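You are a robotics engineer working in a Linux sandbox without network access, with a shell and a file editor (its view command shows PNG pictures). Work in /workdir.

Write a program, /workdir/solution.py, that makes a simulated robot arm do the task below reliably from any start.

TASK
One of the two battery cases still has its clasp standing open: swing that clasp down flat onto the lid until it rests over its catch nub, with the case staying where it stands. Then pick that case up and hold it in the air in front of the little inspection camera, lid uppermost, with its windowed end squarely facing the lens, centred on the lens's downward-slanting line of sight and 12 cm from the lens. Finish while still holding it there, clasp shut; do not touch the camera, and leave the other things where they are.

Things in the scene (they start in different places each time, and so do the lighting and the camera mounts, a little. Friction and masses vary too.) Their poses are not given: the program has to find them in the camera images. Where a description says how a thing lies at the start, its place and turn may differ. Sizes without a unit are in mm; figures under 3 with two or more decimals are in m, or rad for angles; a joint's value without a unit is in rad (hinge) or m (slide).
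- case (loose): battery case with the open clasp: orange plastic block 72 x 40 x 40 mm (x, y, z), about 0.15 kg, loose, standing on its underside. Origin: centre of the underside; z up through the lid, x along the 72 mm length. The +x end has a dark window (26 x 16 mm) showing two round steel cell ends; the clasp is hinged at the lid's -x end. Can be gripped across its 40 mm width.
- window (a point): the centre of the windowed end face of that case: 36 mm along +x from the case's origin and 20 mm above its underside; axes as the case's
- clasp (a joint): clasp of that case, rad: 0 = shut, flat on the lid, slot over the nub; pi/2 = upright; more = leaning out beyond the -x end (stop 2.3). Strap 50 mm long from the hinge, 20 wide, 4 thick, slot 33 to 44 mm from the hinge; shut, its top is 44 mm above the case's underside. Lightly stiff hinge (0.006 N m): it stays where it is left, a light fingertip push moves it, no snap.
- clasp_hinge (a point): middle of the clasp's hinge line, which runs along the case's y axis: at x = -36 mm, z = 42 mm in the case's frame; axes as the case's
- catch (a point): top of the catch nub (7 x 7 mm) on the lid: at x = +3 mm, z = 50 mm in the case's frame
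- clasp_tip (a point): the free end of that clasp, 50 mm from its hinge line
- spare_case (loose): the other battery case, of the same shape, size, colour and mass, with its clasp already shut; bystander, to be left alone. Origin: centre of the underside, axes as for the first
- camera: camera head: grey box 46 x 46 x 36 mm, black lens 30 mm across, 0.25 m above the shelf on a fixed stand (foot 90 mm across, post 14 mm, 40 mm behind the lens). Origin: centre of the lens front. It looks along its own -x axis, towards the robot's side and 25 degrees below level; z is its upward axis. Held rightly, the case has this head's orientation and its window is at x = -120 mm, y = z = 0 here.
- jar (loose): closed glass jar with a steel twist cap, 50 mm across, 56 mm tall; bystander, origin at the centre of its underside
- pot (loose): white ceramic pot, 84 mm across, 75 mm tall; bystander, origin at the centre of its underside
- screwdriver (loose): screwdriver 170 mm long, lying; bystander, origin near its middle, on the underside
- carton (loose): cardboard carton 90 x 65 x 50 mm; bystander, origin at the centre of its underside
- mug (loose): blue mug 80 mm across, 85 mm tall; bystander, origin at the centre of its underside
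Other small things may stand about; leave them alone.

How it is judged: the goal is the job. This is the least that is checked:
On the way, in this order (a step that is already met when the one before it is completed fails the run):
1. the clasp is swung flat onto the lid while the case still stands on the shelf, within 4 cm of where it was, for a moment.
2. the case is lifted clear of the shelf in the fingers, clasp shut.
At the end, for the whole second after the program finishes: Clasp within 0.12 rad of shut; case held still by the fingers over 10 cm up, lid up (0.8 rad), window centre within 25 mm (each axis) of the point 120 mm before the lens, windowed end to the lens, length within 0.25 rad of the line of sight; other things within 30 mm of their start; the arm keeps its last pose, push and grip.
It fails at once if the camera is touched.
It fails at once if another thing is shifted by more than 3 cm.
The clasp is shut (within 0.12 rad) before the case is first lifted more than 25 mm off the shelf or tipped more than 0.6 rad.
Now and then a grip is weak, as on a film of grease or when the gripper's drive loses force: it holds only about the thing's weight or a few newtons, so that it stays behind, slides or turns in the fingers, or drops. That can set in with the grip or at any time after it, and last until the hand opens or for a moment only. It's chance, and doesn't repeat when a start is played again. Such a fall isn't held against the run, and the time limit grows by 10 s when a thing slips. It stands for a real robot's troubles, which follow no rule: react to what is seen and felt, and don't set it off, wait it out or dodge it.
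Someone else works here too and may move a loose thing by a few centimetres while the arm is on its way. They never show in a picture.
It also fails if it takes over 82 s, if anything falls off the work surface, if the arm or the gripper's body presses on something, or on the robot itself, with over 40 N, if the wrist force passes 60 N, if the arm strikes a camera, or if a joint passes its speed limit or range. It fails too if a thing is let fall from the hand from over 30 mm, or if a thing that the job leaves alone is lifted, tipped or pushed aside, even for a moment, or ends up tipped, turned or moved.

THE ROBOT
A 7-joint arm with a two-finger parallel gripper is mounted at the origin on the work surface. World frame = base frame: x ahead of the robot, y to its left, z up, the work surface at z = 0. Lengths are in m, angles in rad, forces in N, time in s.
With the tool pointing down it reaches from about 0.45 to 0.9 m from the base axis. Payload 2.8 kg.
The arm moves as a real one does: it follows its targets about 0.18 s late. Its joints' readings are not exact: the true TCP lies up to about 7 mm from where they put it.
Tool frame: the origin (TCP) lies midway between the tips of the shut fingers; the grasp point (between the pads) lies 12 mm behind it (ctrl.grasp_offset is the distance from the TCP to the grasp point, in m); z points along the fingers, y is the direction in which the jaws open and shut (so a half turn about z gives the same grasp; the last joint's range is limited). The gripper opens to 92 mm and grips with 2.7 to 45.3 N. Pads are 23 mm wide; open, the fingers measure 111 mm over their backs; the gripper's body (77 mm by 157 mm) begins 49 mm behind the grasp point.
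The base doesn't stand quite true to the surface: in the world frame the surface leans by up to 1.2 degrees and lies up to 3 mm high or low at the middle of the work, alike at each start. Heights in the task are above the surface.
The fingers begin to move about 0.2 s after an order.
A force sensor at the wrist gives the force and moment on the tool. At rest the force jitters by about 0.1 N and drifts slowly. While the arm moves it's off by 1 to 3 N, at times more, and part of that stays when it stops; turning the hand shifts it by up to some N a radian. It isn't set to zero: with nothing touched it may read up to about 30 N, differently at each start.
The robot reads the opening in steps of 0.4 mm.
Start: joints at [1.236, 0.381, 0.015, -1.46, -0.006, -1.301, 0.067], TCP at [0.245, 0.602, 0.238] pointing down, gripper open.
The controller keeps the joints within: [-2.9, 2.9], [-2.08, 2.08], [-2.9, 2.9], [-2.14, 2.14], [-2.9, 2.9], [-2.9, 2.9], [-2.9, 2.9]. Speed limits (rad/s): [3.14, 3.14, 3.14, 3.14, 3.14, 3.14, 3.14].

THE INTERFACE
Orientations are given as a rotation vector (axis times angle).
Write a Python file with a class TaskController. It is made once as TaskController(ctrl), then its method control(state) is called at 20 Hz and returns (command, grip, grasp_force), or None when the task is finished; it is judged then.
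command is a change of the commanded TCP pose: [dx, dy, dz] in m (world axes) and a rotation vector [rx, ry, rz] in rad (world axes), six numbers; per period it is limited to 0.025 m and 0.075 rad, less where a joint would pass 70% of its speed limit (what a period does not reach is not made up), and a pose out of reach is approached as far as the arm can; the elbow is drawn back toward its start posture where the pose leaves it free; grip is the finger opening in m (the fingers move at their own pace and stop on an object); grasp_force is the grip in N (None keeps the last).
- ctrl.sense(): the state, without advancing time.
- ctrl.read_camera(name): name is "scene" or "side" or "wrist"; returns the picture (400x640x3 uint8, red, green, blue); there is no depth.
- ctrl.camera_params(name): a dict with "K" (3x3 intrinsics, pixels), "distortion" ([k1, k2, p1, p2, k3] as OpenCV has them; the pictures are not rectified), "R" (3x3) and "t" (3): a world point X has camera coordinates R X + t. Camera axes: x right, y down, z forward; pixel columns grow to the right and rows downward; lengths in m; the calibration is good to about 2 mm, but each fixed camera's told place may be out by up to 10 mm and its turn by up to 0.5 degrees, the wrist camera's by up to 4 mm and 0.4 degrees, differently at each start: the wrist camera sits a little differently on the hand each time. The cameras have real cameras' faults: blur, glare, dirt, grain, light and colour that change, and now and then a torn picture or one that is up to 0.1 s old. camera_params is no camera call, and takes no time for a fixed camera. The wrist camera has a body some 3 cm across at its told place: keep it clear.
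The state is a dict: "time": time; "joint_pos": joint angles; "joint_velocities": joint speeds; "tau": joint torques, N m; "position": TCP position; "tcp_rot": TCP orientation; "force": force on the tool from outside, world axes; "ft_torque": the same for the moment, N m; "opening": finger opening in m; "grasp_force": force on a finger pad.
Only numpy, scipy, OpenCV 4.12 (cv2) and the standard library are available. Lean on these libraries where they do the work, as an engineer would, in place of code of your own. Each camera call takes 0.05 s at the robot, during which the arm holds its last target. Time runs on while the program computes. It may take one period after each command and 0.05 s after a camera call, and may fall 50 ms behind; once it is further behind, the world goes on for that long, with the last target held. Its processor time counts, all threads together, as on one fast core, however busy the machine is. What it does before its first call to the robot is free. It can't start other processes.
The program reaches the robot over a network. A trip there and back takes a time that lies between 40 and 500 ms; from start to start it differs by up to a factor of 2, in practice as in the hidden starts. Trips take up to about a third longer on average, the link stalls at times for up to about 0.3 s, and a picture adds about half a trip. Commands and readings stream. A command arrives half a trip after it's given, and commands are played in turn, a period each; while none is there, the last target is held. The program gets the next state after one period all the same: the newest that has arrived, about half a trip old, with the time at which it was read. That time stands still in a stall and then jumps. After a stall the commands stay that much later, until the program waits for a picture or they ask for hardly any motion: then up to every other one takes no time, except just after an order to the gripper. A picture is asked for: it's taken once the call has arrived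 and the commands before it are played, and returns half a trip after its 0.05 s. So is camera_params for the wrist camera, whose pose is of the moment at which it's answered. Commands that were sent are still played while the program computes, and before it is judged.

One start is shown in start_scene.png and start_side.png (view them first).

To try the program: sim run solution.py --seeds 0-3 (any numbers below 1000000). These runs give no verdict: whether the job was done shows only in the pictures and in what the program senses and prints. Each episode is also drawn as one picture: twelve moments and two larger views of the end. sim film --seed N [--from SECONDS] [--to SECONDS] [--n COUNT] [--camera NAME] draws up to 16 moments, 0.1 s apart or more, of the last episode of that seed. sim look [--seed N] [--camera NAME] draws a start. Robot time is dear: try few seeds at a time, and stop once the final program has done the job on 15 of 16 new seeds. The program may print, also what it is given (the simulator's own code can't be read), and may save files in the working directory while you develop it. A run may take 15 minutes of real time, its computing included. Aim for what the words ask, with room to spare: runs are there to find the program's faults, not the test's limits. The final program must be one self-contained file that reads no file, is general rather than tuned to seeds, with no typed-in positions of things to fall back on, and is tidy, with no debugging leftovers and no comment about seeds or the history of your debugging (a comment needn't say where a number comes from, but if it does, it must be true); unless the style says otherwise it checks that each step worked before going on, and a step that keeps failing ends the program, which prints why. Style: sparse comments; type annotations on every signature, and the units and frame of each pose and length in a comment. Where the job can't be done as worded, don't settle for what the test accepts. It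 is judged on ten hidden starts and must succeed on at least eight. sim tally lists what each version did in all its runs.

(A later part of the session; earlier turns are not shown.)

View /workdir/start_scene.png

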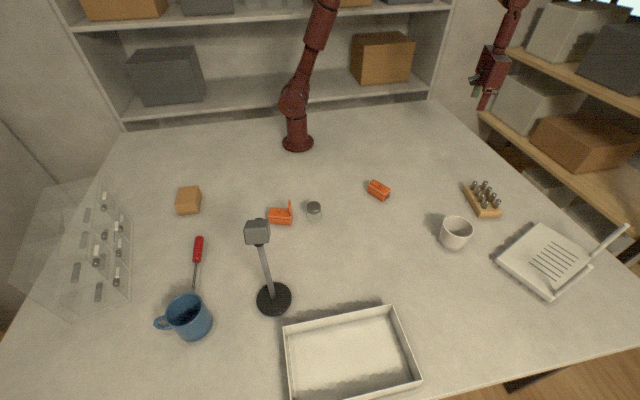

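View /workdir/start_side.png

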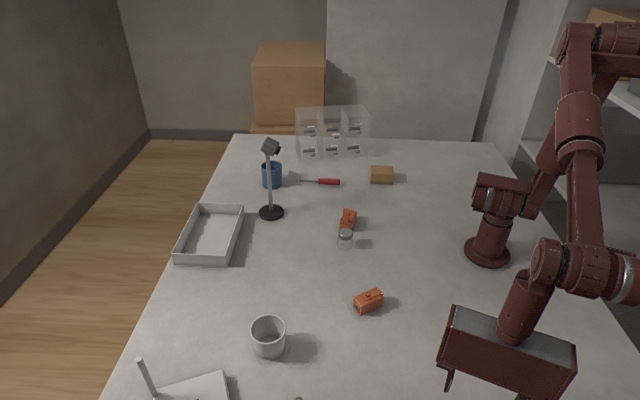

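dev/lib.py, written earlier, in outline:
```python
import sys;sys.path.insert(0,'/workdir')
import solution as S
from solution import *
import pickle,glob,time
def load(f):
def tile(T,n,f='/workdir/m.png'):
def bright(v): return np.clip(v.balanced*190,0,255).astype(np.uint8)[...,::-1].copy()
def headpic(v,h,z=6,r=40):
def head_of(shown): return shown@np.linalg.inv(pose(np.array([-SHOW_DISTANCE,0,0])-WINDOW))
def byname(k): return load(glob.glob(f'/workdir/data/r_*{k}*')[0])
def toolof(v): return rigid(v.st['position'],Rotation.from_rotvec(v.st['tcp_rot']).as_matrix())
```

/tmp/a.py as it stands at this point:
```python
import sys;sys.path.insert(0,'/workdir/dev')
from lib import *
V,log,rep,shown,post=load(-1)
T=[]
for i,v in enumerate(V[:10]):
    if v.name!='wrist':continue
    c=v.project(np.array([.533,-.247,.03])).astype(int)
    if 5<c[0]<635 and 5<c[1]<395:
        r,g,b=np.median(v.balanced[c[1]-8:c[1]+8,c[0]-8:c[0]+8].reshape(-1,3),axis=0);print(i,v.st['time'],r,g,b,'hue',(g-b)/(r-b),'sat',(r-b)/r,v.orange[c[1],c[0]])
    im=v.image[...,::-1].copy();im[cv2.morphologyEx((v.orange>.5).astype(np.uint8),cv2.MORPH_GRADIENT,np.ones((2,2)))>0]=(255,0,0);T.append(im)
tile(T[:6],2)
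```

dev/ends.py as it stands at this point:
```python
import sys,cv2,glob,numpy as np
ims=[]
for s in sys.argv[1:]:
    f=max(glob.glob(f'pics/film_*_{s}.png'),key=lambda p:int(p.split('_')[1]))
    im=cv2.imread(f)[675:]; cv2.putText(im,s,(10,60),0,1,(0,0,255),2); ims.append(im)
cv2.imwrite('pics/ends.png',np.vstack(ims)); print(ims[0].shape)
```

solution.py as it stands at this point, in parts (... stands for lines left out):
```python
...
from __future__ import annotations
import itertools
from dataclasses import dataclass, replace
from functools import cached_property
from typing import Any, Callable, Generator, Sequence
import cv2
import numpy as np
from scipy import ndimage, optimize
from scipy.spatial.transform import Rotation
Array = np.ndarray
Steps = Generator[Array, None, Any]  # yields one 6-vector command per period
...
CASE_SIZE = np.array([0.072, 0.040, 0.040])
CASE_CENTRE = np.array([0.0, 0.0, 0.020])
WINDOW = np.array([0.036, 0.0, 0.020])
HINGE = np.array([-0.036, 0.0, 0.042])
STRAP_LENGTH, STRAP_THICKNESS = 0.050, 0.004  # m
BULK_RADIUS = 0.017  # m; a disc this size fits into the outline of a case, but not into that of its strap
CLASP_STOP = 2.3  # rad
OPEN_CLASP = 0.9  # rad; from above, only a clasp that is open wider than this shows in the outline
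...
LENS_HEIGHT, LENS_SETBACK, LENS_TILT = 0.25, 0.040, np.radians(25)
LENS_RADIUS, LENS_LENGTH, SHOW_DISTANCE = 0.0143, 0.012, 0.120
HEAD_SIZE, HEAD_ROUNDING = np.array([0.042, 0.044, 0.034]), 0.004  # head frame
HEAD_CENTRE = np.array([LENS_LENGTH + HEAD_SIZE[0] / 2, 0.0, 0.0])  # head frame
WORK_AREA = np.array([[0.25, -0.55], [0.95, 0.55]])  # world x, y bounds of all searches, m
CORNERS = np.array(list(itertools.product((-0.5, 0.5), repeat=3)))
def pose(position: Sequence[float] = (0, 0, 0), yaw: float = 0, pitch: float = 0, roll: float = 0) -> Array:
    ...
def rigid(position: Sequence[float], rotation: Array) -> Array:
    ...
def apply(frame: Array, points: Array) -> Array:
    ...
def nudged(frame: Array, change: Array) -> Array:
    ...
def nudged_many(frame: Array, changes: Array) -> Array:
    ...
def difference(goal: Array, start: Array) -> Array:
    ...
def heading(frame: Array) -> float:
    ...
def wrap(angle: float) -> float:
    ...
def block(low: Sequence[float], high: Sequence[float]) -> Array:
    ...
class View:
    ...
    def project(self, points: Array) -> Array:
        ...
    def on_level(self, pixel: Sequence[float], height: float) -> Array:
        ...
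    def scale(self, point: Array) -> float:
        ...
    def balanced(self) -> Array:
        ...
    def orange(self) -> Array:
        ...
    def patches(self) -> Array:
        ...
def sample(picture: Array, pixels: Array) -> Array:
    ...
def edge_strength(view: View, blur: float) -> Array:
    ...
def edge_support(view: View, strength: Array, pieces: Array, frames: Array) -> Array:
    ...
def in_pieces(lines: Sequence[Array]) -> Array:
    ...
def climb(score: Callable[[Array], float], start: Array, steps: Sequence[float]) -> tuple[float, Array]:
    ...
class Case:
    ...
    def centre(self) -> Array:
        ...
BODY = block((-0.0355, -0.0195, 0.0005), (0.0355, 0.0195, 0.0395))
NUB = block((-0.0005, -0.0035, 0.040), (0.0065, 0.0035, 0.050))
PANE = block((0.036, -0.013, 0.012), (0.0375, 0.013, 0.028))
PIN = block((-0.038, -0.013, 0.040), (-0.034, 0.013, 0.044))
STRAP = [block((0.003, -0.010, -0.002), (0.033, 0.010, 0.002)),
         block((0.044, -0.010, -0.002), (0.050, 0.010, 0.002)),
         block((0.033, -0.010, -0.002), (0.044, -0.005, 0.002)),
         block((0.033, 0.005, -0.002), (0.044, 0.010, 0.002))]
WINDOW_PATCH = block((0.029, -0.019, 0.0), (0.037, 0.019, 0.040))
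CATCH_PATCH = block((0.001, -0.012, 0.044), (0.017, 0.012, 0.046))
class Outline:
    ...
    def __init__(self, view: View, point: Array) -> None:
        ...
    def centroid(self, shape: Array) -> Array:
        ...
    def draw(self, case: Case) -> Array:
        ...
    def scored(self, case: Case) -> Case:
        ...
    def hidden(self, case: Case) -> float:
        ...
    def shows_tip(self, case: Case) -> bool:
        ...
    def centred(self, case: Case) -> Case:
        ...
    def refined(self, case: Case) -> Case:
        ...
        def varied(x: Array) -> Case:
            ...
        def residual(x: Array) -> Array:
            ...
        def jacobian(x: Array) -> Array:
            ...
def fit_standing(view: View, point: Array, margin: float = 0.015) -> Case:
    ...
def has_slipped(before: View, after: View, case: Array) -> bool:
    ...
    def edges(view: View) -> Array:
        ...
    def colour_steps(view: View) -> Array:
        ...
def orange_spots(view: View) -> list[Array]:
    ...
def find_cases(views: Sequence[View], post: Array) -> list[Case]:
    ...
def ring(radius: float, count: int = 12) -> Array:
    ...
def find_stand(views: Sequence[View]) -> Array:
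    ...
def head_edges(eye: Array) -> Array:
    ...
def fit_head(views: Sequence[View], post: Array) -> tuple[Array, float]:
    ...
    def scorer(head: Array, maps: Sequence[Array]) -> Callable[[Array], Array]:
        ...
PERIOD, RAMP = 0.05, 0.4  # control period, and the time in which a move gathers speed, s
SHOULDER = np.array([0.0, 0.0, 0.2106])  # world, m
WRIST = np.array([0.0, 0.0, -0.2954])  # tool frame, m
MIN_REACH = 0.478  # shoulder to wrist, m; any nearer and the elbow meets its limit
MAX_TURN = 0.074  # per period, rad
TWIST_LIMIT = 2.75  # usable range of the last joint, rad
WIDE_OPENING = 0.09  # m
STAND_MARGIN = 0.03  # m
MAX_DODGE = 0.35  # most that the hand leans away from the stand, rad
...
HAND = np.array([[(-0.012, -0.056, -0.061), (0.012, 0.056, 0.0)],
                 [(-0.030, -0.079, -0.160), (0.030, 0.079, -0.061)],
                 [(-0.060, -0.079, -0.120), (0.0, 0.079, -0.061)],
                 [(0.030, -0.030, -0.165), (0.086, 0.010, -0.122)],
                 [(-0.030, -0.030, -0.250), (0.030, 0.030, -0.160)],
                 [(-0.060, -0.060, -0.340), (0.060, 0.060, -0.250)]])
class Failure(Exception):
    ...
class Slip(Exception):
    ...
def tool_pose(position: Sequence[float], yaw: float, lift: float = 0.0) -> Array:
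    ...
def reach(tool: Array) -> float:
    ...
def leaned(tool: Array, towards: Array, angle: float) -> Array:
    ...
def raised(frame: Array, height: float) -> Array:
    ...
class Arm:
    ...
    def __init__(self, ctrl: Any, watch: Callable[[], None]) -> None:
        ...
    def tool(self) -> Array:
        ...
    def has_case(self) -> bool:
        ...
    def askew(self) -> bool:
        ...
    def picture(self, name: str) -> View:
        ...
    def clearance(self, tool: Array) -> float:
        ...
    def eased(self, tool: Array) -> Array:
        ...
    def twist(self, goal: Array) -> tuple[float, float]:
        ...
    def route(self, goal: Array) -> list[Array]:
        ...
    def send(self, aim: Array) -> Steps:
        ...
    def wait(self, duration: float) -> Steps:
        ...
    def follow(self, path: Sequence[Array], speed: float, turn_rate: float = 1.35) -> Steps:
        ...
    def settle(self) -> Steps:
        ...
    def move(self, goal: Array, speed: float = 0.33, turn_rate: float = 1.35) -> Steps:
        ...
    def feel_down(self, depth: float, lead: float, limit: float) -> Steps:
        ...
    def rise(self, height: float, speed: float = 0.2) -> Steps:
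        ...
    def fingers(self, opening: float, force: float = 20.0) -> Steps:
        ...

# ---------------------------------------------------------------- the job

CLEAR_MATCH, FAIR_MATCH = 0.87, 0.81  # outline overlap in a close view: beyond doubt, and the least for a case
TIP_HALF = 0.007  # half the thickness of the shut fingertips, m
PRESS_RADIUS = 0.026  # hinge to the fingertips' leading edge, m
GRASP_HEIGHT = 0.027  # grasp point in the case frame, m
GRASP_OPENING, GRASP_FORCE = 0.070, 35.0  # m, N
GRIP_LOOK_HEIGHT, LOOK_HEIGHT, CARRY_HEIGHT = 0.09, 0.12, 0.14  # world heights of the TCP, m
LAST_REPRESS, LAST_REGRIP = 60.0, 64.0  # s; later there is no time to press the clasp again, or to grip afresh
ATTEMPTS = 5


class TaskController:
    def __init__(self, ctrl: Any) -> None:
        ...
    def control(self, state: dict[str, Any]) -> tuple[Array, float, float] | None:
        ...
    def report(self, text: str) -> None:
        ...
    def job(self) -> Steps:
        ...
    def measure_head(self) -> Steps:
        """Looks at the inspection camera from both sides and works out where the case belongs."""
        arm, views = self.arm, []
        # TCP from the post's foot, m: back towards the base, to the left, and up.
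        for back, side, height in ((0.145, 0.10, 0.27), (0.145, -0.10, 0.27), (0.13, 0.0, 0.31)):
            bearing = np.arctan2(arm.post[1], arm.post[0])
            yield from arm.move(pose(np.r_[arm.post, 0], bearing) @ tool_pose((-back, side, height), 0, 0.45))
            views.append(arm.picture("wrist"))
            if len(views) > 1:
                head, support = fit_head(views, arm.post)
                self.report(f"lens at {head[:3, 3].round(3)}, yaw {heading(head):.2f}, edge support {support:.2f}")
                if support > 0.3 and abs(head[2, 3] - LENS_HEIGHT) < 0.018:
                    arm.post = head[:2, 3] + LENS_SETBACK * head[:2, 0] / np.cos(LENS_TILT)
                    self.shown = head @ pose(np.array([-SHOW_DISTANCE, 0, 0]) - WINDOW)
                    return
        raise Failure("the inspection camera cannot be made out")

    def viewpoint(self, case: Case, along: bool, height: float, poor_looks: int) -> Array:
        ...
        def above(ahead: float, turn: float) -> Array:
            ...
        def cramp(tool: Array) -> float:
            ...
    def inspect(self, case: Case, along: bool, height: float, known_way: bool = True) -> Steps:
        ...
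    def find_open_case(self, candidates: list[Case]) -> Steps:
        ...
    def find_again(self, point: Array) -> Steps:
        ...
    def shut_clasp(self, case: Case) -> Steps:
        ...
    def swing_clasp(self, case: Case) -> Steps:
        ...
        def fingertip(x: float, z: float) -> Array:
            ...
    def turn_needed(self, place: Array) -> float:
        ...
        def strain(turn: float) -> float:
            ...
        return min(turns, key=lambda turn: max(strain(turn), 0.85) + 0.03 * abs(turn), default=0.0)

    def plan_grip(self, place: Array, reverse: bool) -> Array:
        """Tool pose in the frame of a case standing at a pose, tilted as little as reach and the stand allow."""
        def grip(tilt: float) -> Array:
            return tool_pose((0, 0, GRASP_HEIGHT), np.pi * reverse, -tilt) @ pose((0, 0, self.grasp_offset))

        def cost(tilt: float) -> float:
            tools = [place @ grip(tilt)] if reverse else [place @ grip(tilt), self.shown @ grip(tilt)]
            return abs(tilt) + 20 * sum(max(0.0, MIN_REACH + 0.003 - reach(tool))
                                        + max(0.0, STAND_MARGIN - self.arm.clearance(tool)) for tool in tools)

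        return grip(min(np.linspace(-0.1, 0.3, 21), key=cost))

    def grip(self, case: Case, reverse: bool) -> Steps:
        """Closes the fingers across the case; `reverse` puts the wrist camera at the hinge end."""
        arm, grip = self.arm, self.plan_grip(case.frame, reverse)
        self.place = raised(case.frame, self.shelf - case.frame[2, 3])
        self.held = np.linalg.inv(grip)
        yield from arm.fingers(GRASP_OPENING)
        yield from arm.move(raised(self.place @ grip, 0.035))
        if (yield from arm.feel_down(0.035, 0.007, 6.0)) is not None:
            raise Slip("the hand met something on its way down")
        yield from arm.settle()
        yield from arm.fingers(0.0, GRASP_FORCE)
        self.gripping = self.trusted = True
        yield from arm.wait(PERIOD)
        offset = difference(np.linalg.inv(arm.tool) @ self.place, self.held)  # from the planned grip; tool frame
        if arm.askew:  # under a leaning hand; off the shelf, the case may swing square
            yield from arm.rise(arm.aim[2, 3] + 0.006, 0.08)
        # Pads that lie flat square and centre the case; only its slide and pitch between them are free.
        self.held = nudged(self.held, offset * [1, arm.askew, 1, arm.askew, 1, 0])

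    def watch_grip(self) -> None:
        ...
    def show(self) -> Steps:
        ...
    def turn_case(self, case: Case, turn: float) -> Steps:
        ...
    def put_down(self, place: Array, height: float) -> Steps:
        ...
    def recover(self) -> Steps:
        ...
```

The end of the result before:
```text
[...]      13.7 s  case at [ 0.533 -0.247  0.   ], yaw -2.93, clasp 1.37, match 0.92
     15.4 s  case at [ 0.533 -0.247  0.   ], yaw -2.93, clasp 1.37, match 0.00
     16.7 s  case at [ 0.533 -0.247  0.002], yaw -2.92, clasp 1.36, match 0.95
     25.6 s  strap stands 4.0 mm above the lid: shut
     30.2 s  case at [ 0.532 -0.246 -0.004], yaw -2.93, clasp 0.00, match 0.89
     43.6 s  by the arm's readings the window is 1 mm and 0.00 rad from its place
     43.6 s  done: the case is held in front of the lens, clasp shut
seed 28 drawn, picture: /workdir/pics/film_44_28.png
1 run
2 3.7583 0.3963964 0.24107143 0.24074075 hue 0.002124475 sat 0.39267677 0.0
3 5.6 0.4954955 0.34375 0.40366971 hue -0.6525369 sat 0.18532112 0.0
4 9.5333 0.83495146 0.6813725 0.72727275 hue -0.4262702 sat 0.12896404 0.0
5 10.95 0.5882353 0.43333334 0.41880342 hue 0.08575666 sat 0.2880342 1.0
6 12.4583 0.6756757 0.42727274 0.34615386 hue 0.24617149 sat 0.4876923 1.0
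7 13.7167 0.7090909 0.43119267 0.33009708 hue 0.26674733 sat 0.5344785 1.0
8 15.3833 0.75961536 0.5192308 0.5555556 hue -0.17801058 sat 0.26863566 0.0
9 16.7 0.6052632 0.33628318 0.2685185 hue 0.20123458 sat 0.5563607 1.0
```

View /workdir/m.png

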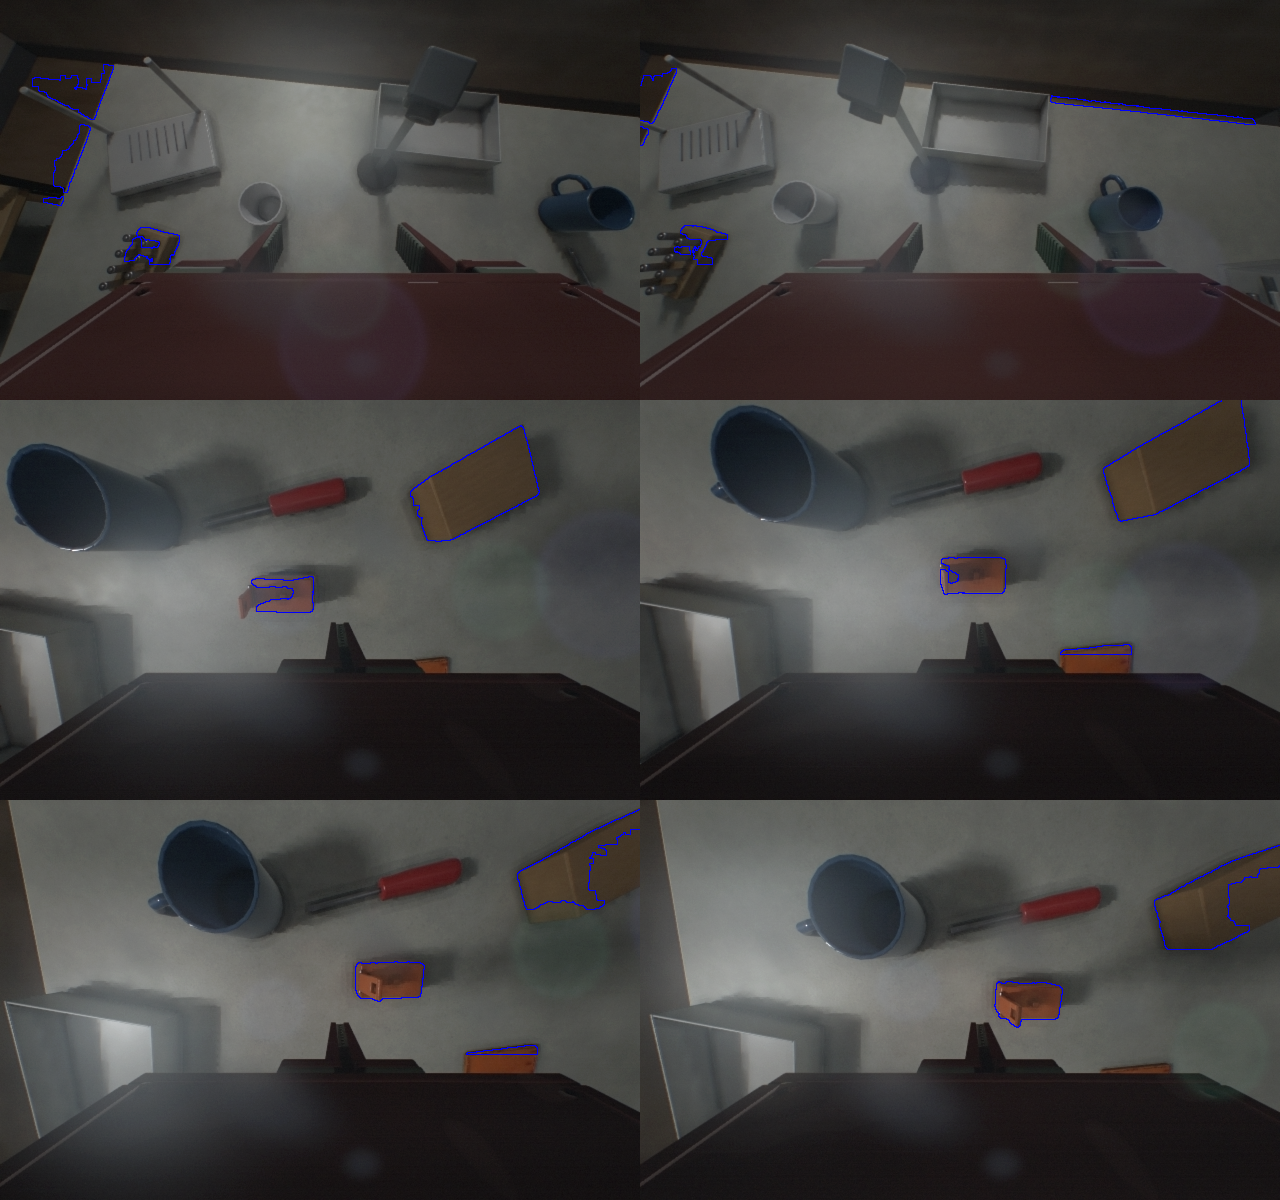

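```bash
cd /workdir && cat > /tmp/a.py <<'E'
import sys;sys.path.insert(0,'/workdir/dev')
from lib import *
R=[]
for f in sorted(glob.glob('data/r_*_*.pkl')):
    V,log,rep,shown,post=load(f)
    h=head_of(shown);good=fit_head(V[2:4],post)
    bad=[]
    for d in ((.09,0),(-.08,0),(0,.07),(0,-.07),(.06,.06),(-.06,-.06)):
        hh,s=fit_head(V[2:4],post+d)
        if np.linalg.norm((hh-h)[:3,3])>.015: bad.append(s)
    R.append((good[1],max(bad)))
R=np.array(R);print(np.sort(R[:,0]).round(2));print(np.sort(R[:,1]).round(2));print(R[-1])
E
OMP_NUM_THREADS=1 python /tmp/a.py
```

```text
[0.29 0.41 0.47 0.47 0.47 0.48 0.48 0.48 0.48 0.48 0.48 0.48 0.48 0.48 0.49 0.49 0.49 0.5  0.51 0.52 0.54 0.56 0.56 0.57]
[0.16 0.17 0.17 0.17 0.18 0.19 0.19 0.19 0.2  0.21 0.21 0.21 0.22 0.22 0.22 0.23 0.23 0.23 0.24 0.24 0.25 0.27 0.27 0.27]
[0.2919 0.1832]
```

```bash
cd /workdir && python - <<'E'
s=open('solution.py').read()
a='''                if support > 0.3 and abs(head[2, 3] - LENS_HEIGHT) < 0.018:'''
b='''                enough = 0.3 if len(views) == 2 else 0.24  # three views are less likely to agree by chance
                if support > enough and abs(head[2, 3] - LENS_HEIGHT) < 0.018:'''
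assert a in s; open('solution.py','w').write(s.replace(a,b))
E
awk 'length>120' solution.py; python -m pyflakes solution.py 2>&1 | head; python - <<'E'
import ast,re
src=open('/workdir/solution.py').read();t=ast.parse(src)
for n in ast.walk(t):
    if isinstance(n,ast.FunctionDef):
        if n.returns is None or any(a.annotation is None and a.arg!='self' for a in n.args.args): print('unannotated',n.name)
        if len(re.findall(r'\b'+n.name+r'\b',src))<2: print('unused',n.name)
for c in set(re.findall(r'\b[A-Z][A-Z_]{2,}\b',src)):
    if len(re.findall(r'\b'+c+r'\b',src))<2: print('once',c)
E
md5sum solution.py; sim run solution.py --seeds 32-35 && python dev/ends.py 32 33 34 35
```

View /workdir/pics/ends.png

```text
once TM_CCOEFF_NORMED
once INTER_LINEAR
once MORPH_OPEN
once MORPH_CLOSE
once ZYX
f1e2b2e6daff0d39cbdd7aaef7eadf52  solution.py
seed 32: ran (43.7 s, 1.12 s of it while the program computed)
  peaks (forces smoothed over 0.04 s; joint_speed as a share of its limit): {'wrist_N': 12.26, 'joint_speed': 0.58}
  printed:
      5.8 s  lens at [0.576 0.133 0.25 ], yaw -0.10, edge support 0.58
      9.2 s  case at [ 0.526  0.195 -0.001], yaw 0.19, clasp 2.06, match 0.93
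     21.8 s  strap stands 2.4 mm above the lid: shut
     27.4 s  case at [0.529 0.195 0.002], yaw 0.21, clasp 0.00, match 0.94
     42.2 s  by the arm's readings the window is 3 mm and 0.08 rad from its place
     42.2 s  done: the case is held in front of the lens, clasp shut
seed 33: ran (39.39 s, 1.43 s of it while the program computed)
  peaks (forces smoothed over 0.04 s; joint_speed as a share of its limit): {'wrist_N': 10.23, 'joint_speed': 0.58}; upsets: ['case was moved 18 mm at 7.8 s']
  printed:
      6.5 s  lens at [ 0.658 -0.045  0.253], yaw -0.16, edge support 0.51
      8.6 s  case at [ 0.464 -0.295  0.004], yaw 1.23, clasp 1.58, match 0.93
     21.4 s  strap stands 4.4 mm above the lid: shut
     25.2 s  case at [ 0.462 -0.291  0.005], yaw 1.23, clasp 0.00, match 0.94
     37.9 s  by the arm's readings the window is 1 mm and 0.00 rad from its place
     37.9 s  done: the case is held in front of the lens, clasp shut
seed 34: ran (42.35 s, 1.57 s of it while the program computed)
  peaks (forces smoothed over 0.04 s; joint_speed as a share of its limit): {'wrist_N': 13.45, 'joint_speed': 0.53}
  printed:
      6.0 s  lens at [0.539 0.118 0.249], yaw 0.09, edge support 0.54
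     12.1 s  case at [0.456 0.191 0.003], yaw 0.81, clasp 1.41, match 0.92
     23.0 s  strap stands 4.2 mm above the lid: shut
     26.7 s  case at [0.454 0.191 0.001], yaw 0.80, clasp 0.00, match 0.94
     40.9 s  by the arm's readings the window is 4 mm and 0.10 rad from its place
     40.9 s  done: the case is held in front of the lens, clasp shut
seed 35: ran (57.03 s, 1.77 s of it while the program computed)
  peaks (forces smoothed over 0.04 s; joint_speed as a share of its limit): {'wrist_N': 16.58, 'joint_speed': 0.63}; upsets: ['case was moved 22 mm at 3.8 s']
  printed:
      6.8 s  lens at [ 0.578 -0.066  0.248], yaw 0.30, edge support 0.53
     13.0 s  case at [ 0.535  0.049 -0.003], yaw -0.63, clasp 2.30, match 0.87
     23.1 s  strap stands 2.0 mm above the lid: shut
     27.5 s  case at [0.534 0.051 0.   ], yaw -0.63, clasp 0.00, match 0.94
     27.5 s  turning the case by -1.2 rad, to a heading that the hand can take it from
     42.0 s  case at [ 0.534  0.051 -0.001], yaw -1.83, clasp 0.00, match 0.94
     55.5 s  by the arm's readings the window is 3 mm and 0.08 rad from its place
     55.5 s  done: the case is held in front of the lens, clasp shut
seed 32 drawn, picture: /workdir/pics/film_48_32.png
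seed 33 drawn, picture: /workdir/pics/film_48_33.png
seed 34 drawn, picture: /workdir/pics/film_48_34.png
seed 35 drawn, picture: /workdir/pics/film_48_35.png
4 run
(450, 1200, 3)
```

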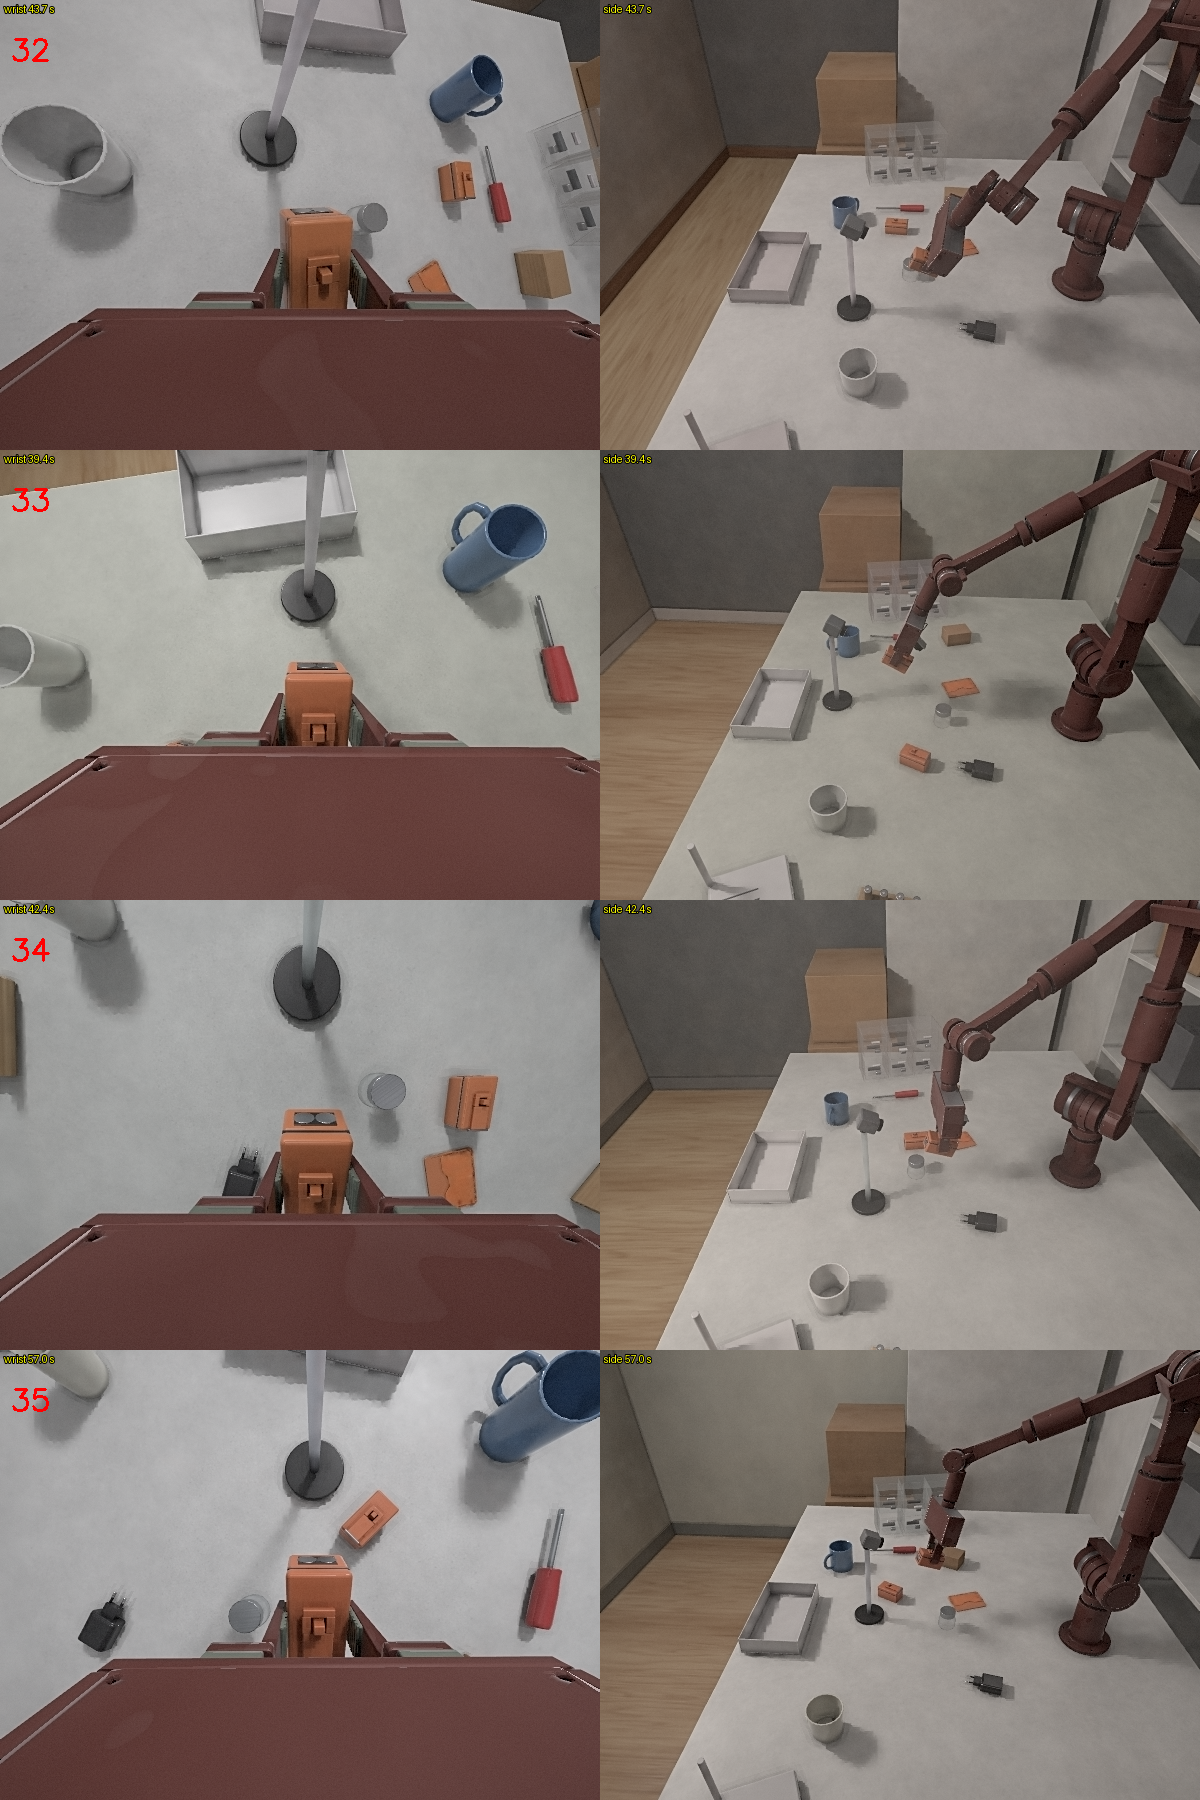

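```bash
cd /workdir && cat dev/kin.py; cat > /tmp/c.py <<'E'
import sys;sys.path.insert(0,'/workdir/dev')
from lib import *
class A(Arm):
    def __init__(s): pass
    def twist(s,g): return 0,0
for hp,hy,cp,cy in (((.576,.133),-.1,(.529,.195),.21),((.539,.118),.09,(.454,.191),.8),((.578,-.066),.3,(.534,.051),-.63),((.578,-.066),.3,(.534,.051),-1.83),((.574,-.024),-.11,(.423,-.309),-2.99),((.613,.062),0,(.403,-.068),1.66)):
    T=TaskController.__new__(TaskController);T.arm=a=A();T.grasp_offset=.012
    head=pose((*hp,.25),hy,-LENS_TILT);a.post=head[:2,3]+LENS_SETBACK*head[:2,0]/np.cos(LENS_TILT)
    T.shown=head@pose(np.array([-SHOW_DISTANCE,0,0])-WINDOW);P=pose((*cp,0),cy)
    g=T.plan_grip(P,False);print(hp,cp,'planned tilt',round(np.arcsin(-g[0,2]),2))
    for tilt in (0,.1,.2,.3,.36,.42):
        g=tool_pose((0,0,GRASP_HEIGHT),0,-tilt)@pose((0,0,.012));pick=a.eased(P@g);rel=np.linalg.inv(P)@pick
        real=np.arctan2(-rel[0,2],-rel[2,2]);sh=T.shown@rel
        sq=T.shown@tool_pose((0,0,GRASP_HEIGHT),0,-real)@pose((0,0,.012))
        print('  ',tilt,'real %.2f roll %.2f clrpick %.3f'%(real,rel[1,2],a.clearance(pick)),'askew %.3f squared %.3f'%(np.linalg.norm(difference(a.eased(sh),sh)),np.linalg.norm(difference(a.eased(sq),sq))),'reach %.3f clr %.3f'%(reach(sq),a.clearance(sq)))
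E
python /tmp/c.py
```

```text
"""Kinematic stand-in: true poses instead of vision, DLS IK, no dynamics."""
import sys;sys.path.insert(0,'dev')
from lib import *
import io,contextlib
OFF=np.array([[0,0,.1053],[0,.0335,.1053],[0,.0335,.2438],[0,-.0339,.2438],[0,-.0339,.2419],[0,-.02,.2419],[0,-.02,.1477],[0,0,.1477]])
AX=np.array([[0,0,1],[0,1,0],[0,0,1],[0,-1,0],[0,0,1],[0,-1,0],[0,0,1.]]);Q0=np.array([1.236,.381,.015,-1.46,-.006,-1.301,.067]);LIM=np.array([2.9,2.08,2.9,2.14,2.9,2.9,2.9])
def fk(q):
    R=np.eye(3);p=OFF[0].copy();P=[];A=[]
    for i in range(7):
        P.append(p.copy());A.append(R@AX[i]);R=R@cv2.Rodrigues(AX[i]*q[i])[0];p=p+R@OFF[i+1]
    return R@np.diag([-1,-1,1.]),p,P,A
def fk(q):
    R=np.eye(3);p=np.array([0,0,.2106]);P=[];A=[]
    for i,o in enumerate([(0,0,0),(0,.067,.4876),(0,0,0),(0,-.0678,.4838),(0,-.04,0),(0,0,.2954),(0,0,0)]):
        if i==2: pass
        P.append(p.copy());A.append(R@AX[i]);R=R@cv2.Rodrigues(AX[i]*q[i])[0];p=p+R@np.array(o)
    return R@np.diag([-1,-1,1.]),p,P,A
class Ctrl:
    grasp_offset=.0115
    def __init__(s): s.q=Q0.copy();s.t=0;s.op=.09;s.f=0;s.gf=0
    def sense(s):
        R,p,*_=fk(s.q);return dict(time=s.t,joint_pos=s.q.copy(),joint_velocities=np.zeros(7),position=p,tcp_rot=Rotation.from_matrix(R).as_rotvec(),force=np.array([0,0,s.f]),opening=s.op,grasp_force=35)
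    def camera_params(s,n): return dict(R=np.eye(3),t=np.zeros(3))
    def step(s,c):
        c=c.copy();s.clip=max(np.linalg.norm(c[:3])/.025,np.linalg.norm(c[3:])/.075)
        R,p,*_=fk(s.q);G=nudged(rigid(p,R),c)
        for k in range(3):
            R,p,P,A=fk(s.q);J=np.array([np.r_[np.cross(a,p-o),a] for a,o in zip(A,P)]).T;Ji=J.T@np.linalg.inv(J@J.T+1e-5*np.eye(6))
            s.q=np.clip(s.q+Ji@difference(G,rigid(p,R))+(k==0)*(np.eye(7)-Ji@J)@((Q0-s.q)*[0,0,.1,0,0,0,0]),-LIM,LIM)
        s.t+=.05
def trial(seed):
    g=np.random.default_rng(seed)
    while 1:
        post=g.uniform([.6,-.16],[.79,.22]);c=g.uniform([.42,.05],[.6,.35])*[1,g.choice([-1,1])]
        if .17<np.linalg.norm(c-post)<(.2 if seed%2 else 1) and np.linalg.norm(c)>.45 and np.linalg.norm(post)>.62:break
    case=Case(pose(np.r_[c,0],g.uniform(-np.pi,np.pi)),g.uniform(1.45,2.25),.95);head=pose(np.r_[post,.25],g.uniform(-.3,.3))@pose((-.04,0,0),pitch=-LENS_TILT)
    W=dict(case=case);ct=Ctrl()
    S.find_stand=lambda v:post;S.find_cases=lambda v,p:[W['case']];S.fit_head=lambda v,p:(head,.5);S.orange_spots=lambda v:[W['case'].centre];S.fit_standing=lambda v,p,margin=0:replace(W['case']);S.has_slipped=lambda *a:False
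    Arm.picture=lambda s,n:None
    T=TaskController(ct);out=io.StringIO();m=1;clip=0;held=None;qm=np.zeros(7);dod=0
    with contextlib.redirect_stdout(out):
      while 1:
        r=T.control(ct.sense())
        if r is None or ct.t>90:break
        ct.step(r[0]);R,p,*_=fk(ct.q);tool=rigid(p,R);m=min(m,T.arm.clearance(tool));clip=max(clip,ct.clip);qm=np.maximum(qm,abs(ct.q))
        l=apply(np.linalg.inv(W['case'].frame),p)
        if r[1]==0 and l[2]<.03 and held is None: held=np.linalg.inv(tool)@W['case'].frame
        if r[1]>0: held=None
        if held is not None: W['case']=Case(tool@held,0,.95)
        ct.op=r[1] if held is None else .04
        top=.044 if l[0]<.014 else .04;ct.f=max(0,top-l[2])*5500 if ct.op==0 and abs(l[0])<.036 else 0
        if ct.f>0:W['case'].clasp=0
    e=difference(W['case'].frame,T.shown);last=out.getvalue().strip().split('\n')[-1]
    bad='done' not in last or m<.018 or clip>1 or np.linalg.norm(e[:3])>.004 or np.linalg.norm(e[3:])>.07 or out.getvalue().count("turning")>1
    if bad:print(seed,c.round(2),post.round(2),'yaw %.2f clear %.3f clip %.2f q4 %.2f q7 %.2f'%(heading(case.frame),m,clip,qm[3],qm[6]),e.round(3),'turn' if 'turning' in out.getvalue() else '',last,flush=True)
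    return np.array([bad,"turning" in out.getvalue()])*1
if __name__=='__main__':
    import multiprocessing as mp
    print(fk(Q0)[1]);print(sum(mp.Pool(4).map(trial,range(int(sys.argv[1])))))
(0.576, 0.133) (0.529, 0.195) planned tilt 0.24
   0 real -0.21 roll -0.24 clrpick 0.049 askew 0.298 squared 0.397 reach 0.372 clr 0.137
   0.1 real -0.12 roll -0.25 clrpick 0.046 askew 0.200 squared 0.310 reach 0.394 clr 0.136
   0.2 real -0.02 roll -0.25 clrpick 0.041 askew 0.104 squared 0.216 reach 0.419 clr 0.123
   0.3 real 0.08 roll -0.24 clrpick 0.035 askew 0.016 squared 0.125 reach 0.444 clr 0.109
   0.36 real 0.14 roll -0.24 clrpick 0.032 askew 0.000 squared 0.072 reach 0.458 clr 0.100
   0.42 real 0.19 roll -0.24 clrpick 0.029 askew 0.000 squared 0.028 reach 0.470 clr 0.093
(0.539, 0.118) (0.454, 0.191) planned tilt 0.3
   0 real 0.00 roll -0.00 clrpick 0.032 askew 0.379 squared 0.379 reach 0.376 clr 0.120
   0.1 real 0.10 roll -0.00 clrpick 0.032 askew 0.284 squared 0.284 reach 0.402 clr 0.106
   0.2 real 0.20 roll -0.00 clrpick 0.032 askew 0.189 squared 0.189 reach 0.428 clr 0.092
   0.3 real 0.30 roll -0.00 clrpick 0.032 askew 0.095 squared 0.095 reach 0.453 clr 0.078
   0.36 real 0.36 roll -0.00 clrpick 0.032 askew 0.039 squared 0.039 reach 0.468 clr 0.070
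   0.42 real 0.42 roll -0.00 clrpick 0.032 askew 0.000 squared 0.000 reach 0.482 clr 0.062
(0.578, -0.066) (0.534, 0.051) planned tilt -0.0
   0 real -0.05 roll -0.01 clrpick 0.034 askew 0.236 squared 0.227 reach 0.417 clr 0.126
   0.1 real -0.09 roll -0.05 clrpick 0.047 askew 0.302 squared 0.268 reach 0.407 clr 0.132
   0.2 real -0.14 roll -0.09 clrpick 0.061 askew 0.369 squared 0.311 reach 0.396 clr 0.138
   0.3 real -0.04 roll -0.09 clrpick 0.037 askew 0.278 squared 0.220 reach 0.419 clr 0.125
   0.36 real 0.02 roll -0.09 clrpick 0.022 askew 0.226 squared 0.167 reach 0.433 clr 0.117
   0.42 real 0.08 roll -0.09 clrpick 0.008 askew 0.174 squared 0.116 reach 0.447 clr 0.108
(0.578, -0.066) (0.534, 0.051) planned tilt 0.24
   0 real -0.10 roll 0.12 clrpick 0.045 askew 0.206 squared 0.272 reach 0.406 clr 0.133
   0.1 real -0.01 roll 0.15 clrpick 0.041 askew 0.118 squared 0.198 reach 0.425 clr 0.122
   0.2 real 0.09 roll 0.14 clrpick 0.036 askew 0.034 squared 0.112 reach 0.448 clr 0.108
   0.3 real 0.19 roll 0.14 clrpick 0.035 askew 0.000 squared 0.029 reach 0.470 clr 0.094
   0.36 real 0.25 roll 0.14 clrpick 0.034 askew 0.000 squared 0.000 reach 0.483 clr 0.085
   0.42 real 0.31 roll 0.13 clrpick 0.034 askew 0.000 squared 0.000 reach 0.497 clr 0.077
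(0.574, -0.024) (0.423, -0.309) planned tilt 0.3
   0 real -0.00 roll -0.00 clrpick 0.209 askew 0.313 squared 0.313 reach 0.391 clr 0.120
   0.1 real 0.10 roll -0.00 clrpick 0.225 askew 0.217 squared 0.217 reach 0.418 clr 0.106
   0.2 real 0.20 roll -0.00 clrpick 0.237 askew 0.122 squared 0.122 reach 0.445 clr 0.092
   0.3 real 0.30 roll -0.00 clrpick 0.242 askew 0.030 squared 0.030 reach 0.470 clr 0.079
   0.36 real 0.33 roll -0.03 clrpick 0.245 askew 0.000 squared 0.000 reach 0.480 clr 0.073
   0.42 real 0.37 roll -0.06 clrpick 0.248 askew 0.000 squared 0.000 reach 0.490 clr 0.068
(0.613, 0.062) (0.403, -0.068) planned tilt 0.2
   0 real -0.05 roll 0.20 clrpick 0.114 askew 0.256 squared 0.231 reach 0.412 clr 0.127
   0.1 real 0.06 roll 0.22 clrpick 0.097 askew 0.151 squared 0.125 reach 0.442 clr 0.112
   0.2 real 0.18 roll 0.24 clrpick 0.086 askew 0.040 squared 0.014 reach 0.474 clr 0.095
   0.3 real 0.30 roll 0.26 clrpick 0.079 askew 0.000 squared 0.000 reach 0.506 clr 0.079
   0.36 real 0.37 roll 0.26 clrpick 0.076 askew 0.000 squared 0.000 reach 0.525 clr 0.068
   0.42 real 0.45 roll 0.26 clrpick 0.072 askew 0.000 squared 0.000 reach 0.543 clr 0.058
```

```bash
cd /workdir && cp solution.py dev/v_f1e2.py && sed -e 's/g.uniform(\[.6,-.16\]/g.uniform([.575,-.16]/; s/np.linalg.norm(post)>.62/.585<np.linalg.norm(post)<(.66 if seed%3 else 1)/; s/if .17<np/if .14<np/; s/\[.42,.05\]/[.40,.05]/; s/np.linalg.norm(c)>.45/np.linalg.norm(c)>.42/' -e 's/    return np.array(\[bad.*/    import re;mm=re.search(r"and (\\S+) rad from",out.getvalue());return np.array([float(mm[1]) if mm else 9,"turning" in out.getvalue(),m,clip,ct.t])/' -e 's/^    print(fk(Q0).*/    R=np.array(mp.Pool(4).map(trial,range(int(sys.argv[1]))));print("err",np.sort(R[:,0])[-30:],"turns",R[:,1].sum(),"clear",np.sort(R[:,2])[:6],"clip",R[:,3].max(),"t",R[:,4].max())/' -e 's/    if bad:print/    if "done" not in last or m<.015:print/' dev/kin.py > dev/kin2.py
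export OMP_NUM_THREADS=1 OPENBLAS_NUM_THREADS=1; python dev/kin2.py 120
python - <<'E'
s=open('solution.py').read()
a=s[s.index('        def cost(tilt: float) -> float:\n            tools'):s.index('    def grip(self, case')]
b='''        def squeeze(tool: Array) -> float:
            return max(0.0, MIN_REACH + 0.003 - reach(tool)) + max(0.0, STAND_MARGIN - self.arm.clearance(tool))

        def cost(tilt: float) -> float:
            picking = self.arm.eased(place @ grip(tilt))
            total = abs(tilt) + 20 * squeeze(place @ grip(tilt)) + 100 * squeeze(picking)
            if reverse:
                return total + 100 * max(0.0, tilt - MAX_TILT)
            along, _, up = -picking[:3, 2] @ place[:3, :3]
            kept = np.arctan2(along, up)  # the tilt that the case keeps in the fingers once the hand has leaned
            return total + 30 * squeeze(self.shown @ grip(kept)) + 100 * max(0.0, kept - MAX_TILT)

        return grip(min(np.arange(-0.1, 0.45, 0.02), key=cost))

'''
s=s.replace(a,b)
a='GRASP_OPENING, GRASP_FORCE ='
s=s.replace(a,'MAX_TILT = 0.36  # of the fingers towards the windowed end, rad\n'+a,1)
open('solution.py','w').write(s)
E
python dev/kin2.py 120; python /tmp/c.py | grep planned
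```

```text
9 [0.5  0.05] [0.62 0.13] yaw -1.78 clear 0.011 clip 0.88 q4 2.14 q7 1.90 [-0.    -0.     0.001  0.    -0.    -0.   ]   21.6 s  done: the case is held in front of the lens, clasp shut
11 [0.45 0.06] [0.59 0.07] yaw 0.35 clear 0.008 clip 0.88 q4 2.14 q7 1.53 [ 0.027 -0.029 -0.154 -0.053  0.427  0.445] turn  17.9 s  giving up: there is no clear way past the inspection camera
12 [0.44 0.1 ] [0.63 0.2 ] yaw -1.69 clear 0.046 clip 0.87 q4 2.14 q7 2.07 [ 0.009  0.01   0.013  0.055 -0.027  0.019]   26.2 s  giving up: the arm does not reach [0.455 0.241 0.18 ]
15 [0.47 0.19] [0.61 0.11] yaw 2.99 clear 0.013 clip 0.91 q4 2.11 q7 0.95 [ 0.032  0.109 -0.166 -0.614 -0.017  2.724]    5.6 s  giving up: the hand would come too near the inspection camera
32 [0.48 0.15] [0.61 0.06] yaw 2.97 clear 0.014 clip 0.90 q4 2.14 q7 2.56 [-0.002  0.004  0.001 -0.001  0.04   0.002] turn  43.3 s  done: the case is held in front of the lens, clasp shut
34 [ 0.45 -0.25] [0.58 0.17] yaw 1.81 clear 0.088 clip 0.87 q4 2.14 q7 2.22 [ 0.041 -0.376 -0.166 -0.414  0.251  1.546] turn  20.6 s  giving up: the arm does not reach [ 0.449 -0.249  0.05 ]
58 [0.43 0.21] [ 0.61 -0.04] yaw 2.67 clear 0.089 clip 0.87 q4 2.14 q7 2.13 [-0.017  0.224 -0.169 -0.479  0.238  2.047] turn  36.8 s  giving up: the arm does not reach [0.417 0.2   0.05 ]
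37 [0.42 0.16] [0.58 0.16] yaw -0.73 clear 0.012 clip 0.88 q4 2.13 q7 1.91 [ 0.001 -0.001 -0.002 -0.037  0.005 -0.015] turn  28.3 s  done: the case is held in front of the lens, clasp shut
45 [ 0.5  -0.11] [ 0.66 -0.15] yaw 3.09 clear 0.009 clip 0.91 q4 2.10 q7 2.33 [ 0.001  0.    -0.002  0.     0.     0.   ] turn  33.3 s  done: the case is held in front of the lens, clasp shut
91 [ 0.46 -0.06] [ 0.6 -0.1] yaw 0.57 clear 0.021 clip 0.91 q4 2.14 q7 1.90 [ 0.028  0.051 -0.166 -0.143  0.417  0.473]   11.7 s  giving up: the arm does not reach [ 0.516 -0.039  0.12 ]
103 [ 0.53 -0.12] [0.63 0.01] yaw -2.33 clear 0.011 clip 0.90 q4 2.12 q7 2.17 [-0.     0.     0.001  0.     0.     0.   ]   22.7 s  done: the case is held in front of the lens, clasp shut
err [0.04 0.05 0.05 0.05 0.05 0.05 0.05 0.05 0.05 0.05 0.06 0.06 0.07 0.07 0.08 0.08 0.09 0.09 0.1  0.1  0.11 0.11 0.12 0.14 9.   9.   9.   9.   9.   9.  ] turns 36.0 clear [0.0081 0.0094 0.0108 0.0111 0.0118 0.013 ] clip 0.9858240325951445 t 46.04999999999952
9 [0.5  0.05] [0.62 0.13] yaw -1.78 clear 0.011 clip 0.88 q4 2.14 q7 1.90 [-0.    -0.     0.001  0.    -0.    -0.   ]   21.6 s  done: the case is held in front of the lens, clasp shut
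11 [0.45 0.06] [0.59 0.07] yaw 0.35 clear 0.008 clip 0.88 q4 2.14 q7 1.53 [ 0.027 -0.029 -0.154 -0.054  0.427  0.445] turn  17.9 s  giving up: there is no clear way past the inspection camera
28 [0.43 0.19] [ 0.59 -0.03] yaw 2.73 clear 0.075 clip 0.87 q4 2.14 q7 2.22 [ 0.002  0.269 -0.166 -0.566  0.042  2.411]   21.3 s  giving up: the arm does not reach [0.433 0.191 0.051]
12 [0.44 0.1 ] [0.63 0.2 ] yaw -1.69 clear 0.046 clip 0.87 q4 2.14 q7 2.05 [ 0.005  0.006  0.008  0.054 -0.021  0.022]   26.2 s  giving up: the arm does not reach [0.454 0.241 0.18 ]
15 [0.47 0.19] [0.61 0.11] yaw 2.99 clear 0.013 clip 0.91 q4 2.11 q7 0.95 [ 0.032  0.109 -0.166 -0.614 -0.017  2.724]    5.6 s  giving up: the hand would come too near the inspection camera
30 [ 0.42 -0.23] [0.63 0.  ] yaw 2.31 clear 0.089 clip 0.87 q4 2.14 q7 2.71 [-0.039 -0.271 -0.169 -0.32   0.389  1.811] turn  27.9 s  giving up: the arm does not reach [ 0.419 -0.231  0.05 ]
32 [0.48 0.15] [0.61 0.06] yaw 2.97 clear 0.014 clip 0.90 q4 2.14 q7 2.56 [-0.002  0.004  0.001 -0.002  0.04   0.002] turn  43.3 s  done: the case is held in front of the lens, clasp shut
58 [0.43 0.21] [ 0.61 -0.04] yaw 2.67 clear 0.089 clip 0.87 q4 2.14 q7 2.13 [-0.006  0.228 -0.166 -0.589  0.185  2.748]   21.6 s  giving up: the arm does not reach [0.432 0.206 0.051]
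45 [ 0.5  -0.11] [ 0.66 -0.15] yaw 3.09 clear 0.009 clip 0.91 q4 2.10 q7 2.33 [ 0.001  0.    -0.002  0.     0.     0.   ] turn  33.3 s  done: the case is held in front of the lens, clasp shut
91 [ 0.46 -0.06] [ 0.6 -0.1] yaw 0.57 clear 0.021 clip 0.91 q4 2.14 q7 1.90 [ 0.028  0.051 -0.166 -0.143  0.417  0.473]   11.7 s  giving up: the arm does not reach [ 0.516 -0.039  0.12 ]
79 [ 0.47 -0.08] [0.6  0.02] yaw 0.76 clear 0.024 clip 0.95 q4 2.14 q7 1.56 [ 0.046 -0.089 -0.169 -0.319  0.264  1.363] turn  28.1 s  giving up: the arm does not reach [ 0.474 -0.086  0.05 ]
106 [0.44 0.15] [ 0.6  -0.04] yaw -2.79 clear 0.065 clip 0.89 q4 2.14 q7 1.88 [ 0.001  0.138 -0.169 -0.486  0.309  2.497] turn  32.0 s  giving up: the arm does not reach [0.441 0.143 0.051]
103 [ 0.53 -0.12] [0.63 0.01] yaw -2.33 clear 0.011 clip 0.90 q4 2.12 q7 2.17 [-0.     0.     0.001  0.     0.     0.   ]   22.7 s  done: the case is held in front of the lens, clasp shut
err [0.01 0.01 0.01 0.01 0.01 0.01 0.02 0.02 0.02 0.03 0.03 0.04 0.04 0.04 0.04 0.05 0.05 0.05 0.06 0.06 0.06 9.   9.   9.   9.   9.   9.   9.   9.   9.  ] turns 31.0 clear [0.0081 0.0094 0.0108 0.0111 0.013  0.0139] clip 0.9858240325951445 t 46.04999999999952
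(0.576, 0.133) (0.529, 0.195) planned tilt 0.44
(0.539, 0.118) (0.454, 0.191) planned tilt 0.36
(0.578, -0.066) (0.534, 0.051) planned tilt -0.04
(0.578, -0.066) (0.534, 0.051) planned tilt 0.36
(0.574, -0.024) (0.423, -0.309) planned tilt 0.26
(0.613, 0.062) (0.403, -0.068) planned tilt 0.22
```

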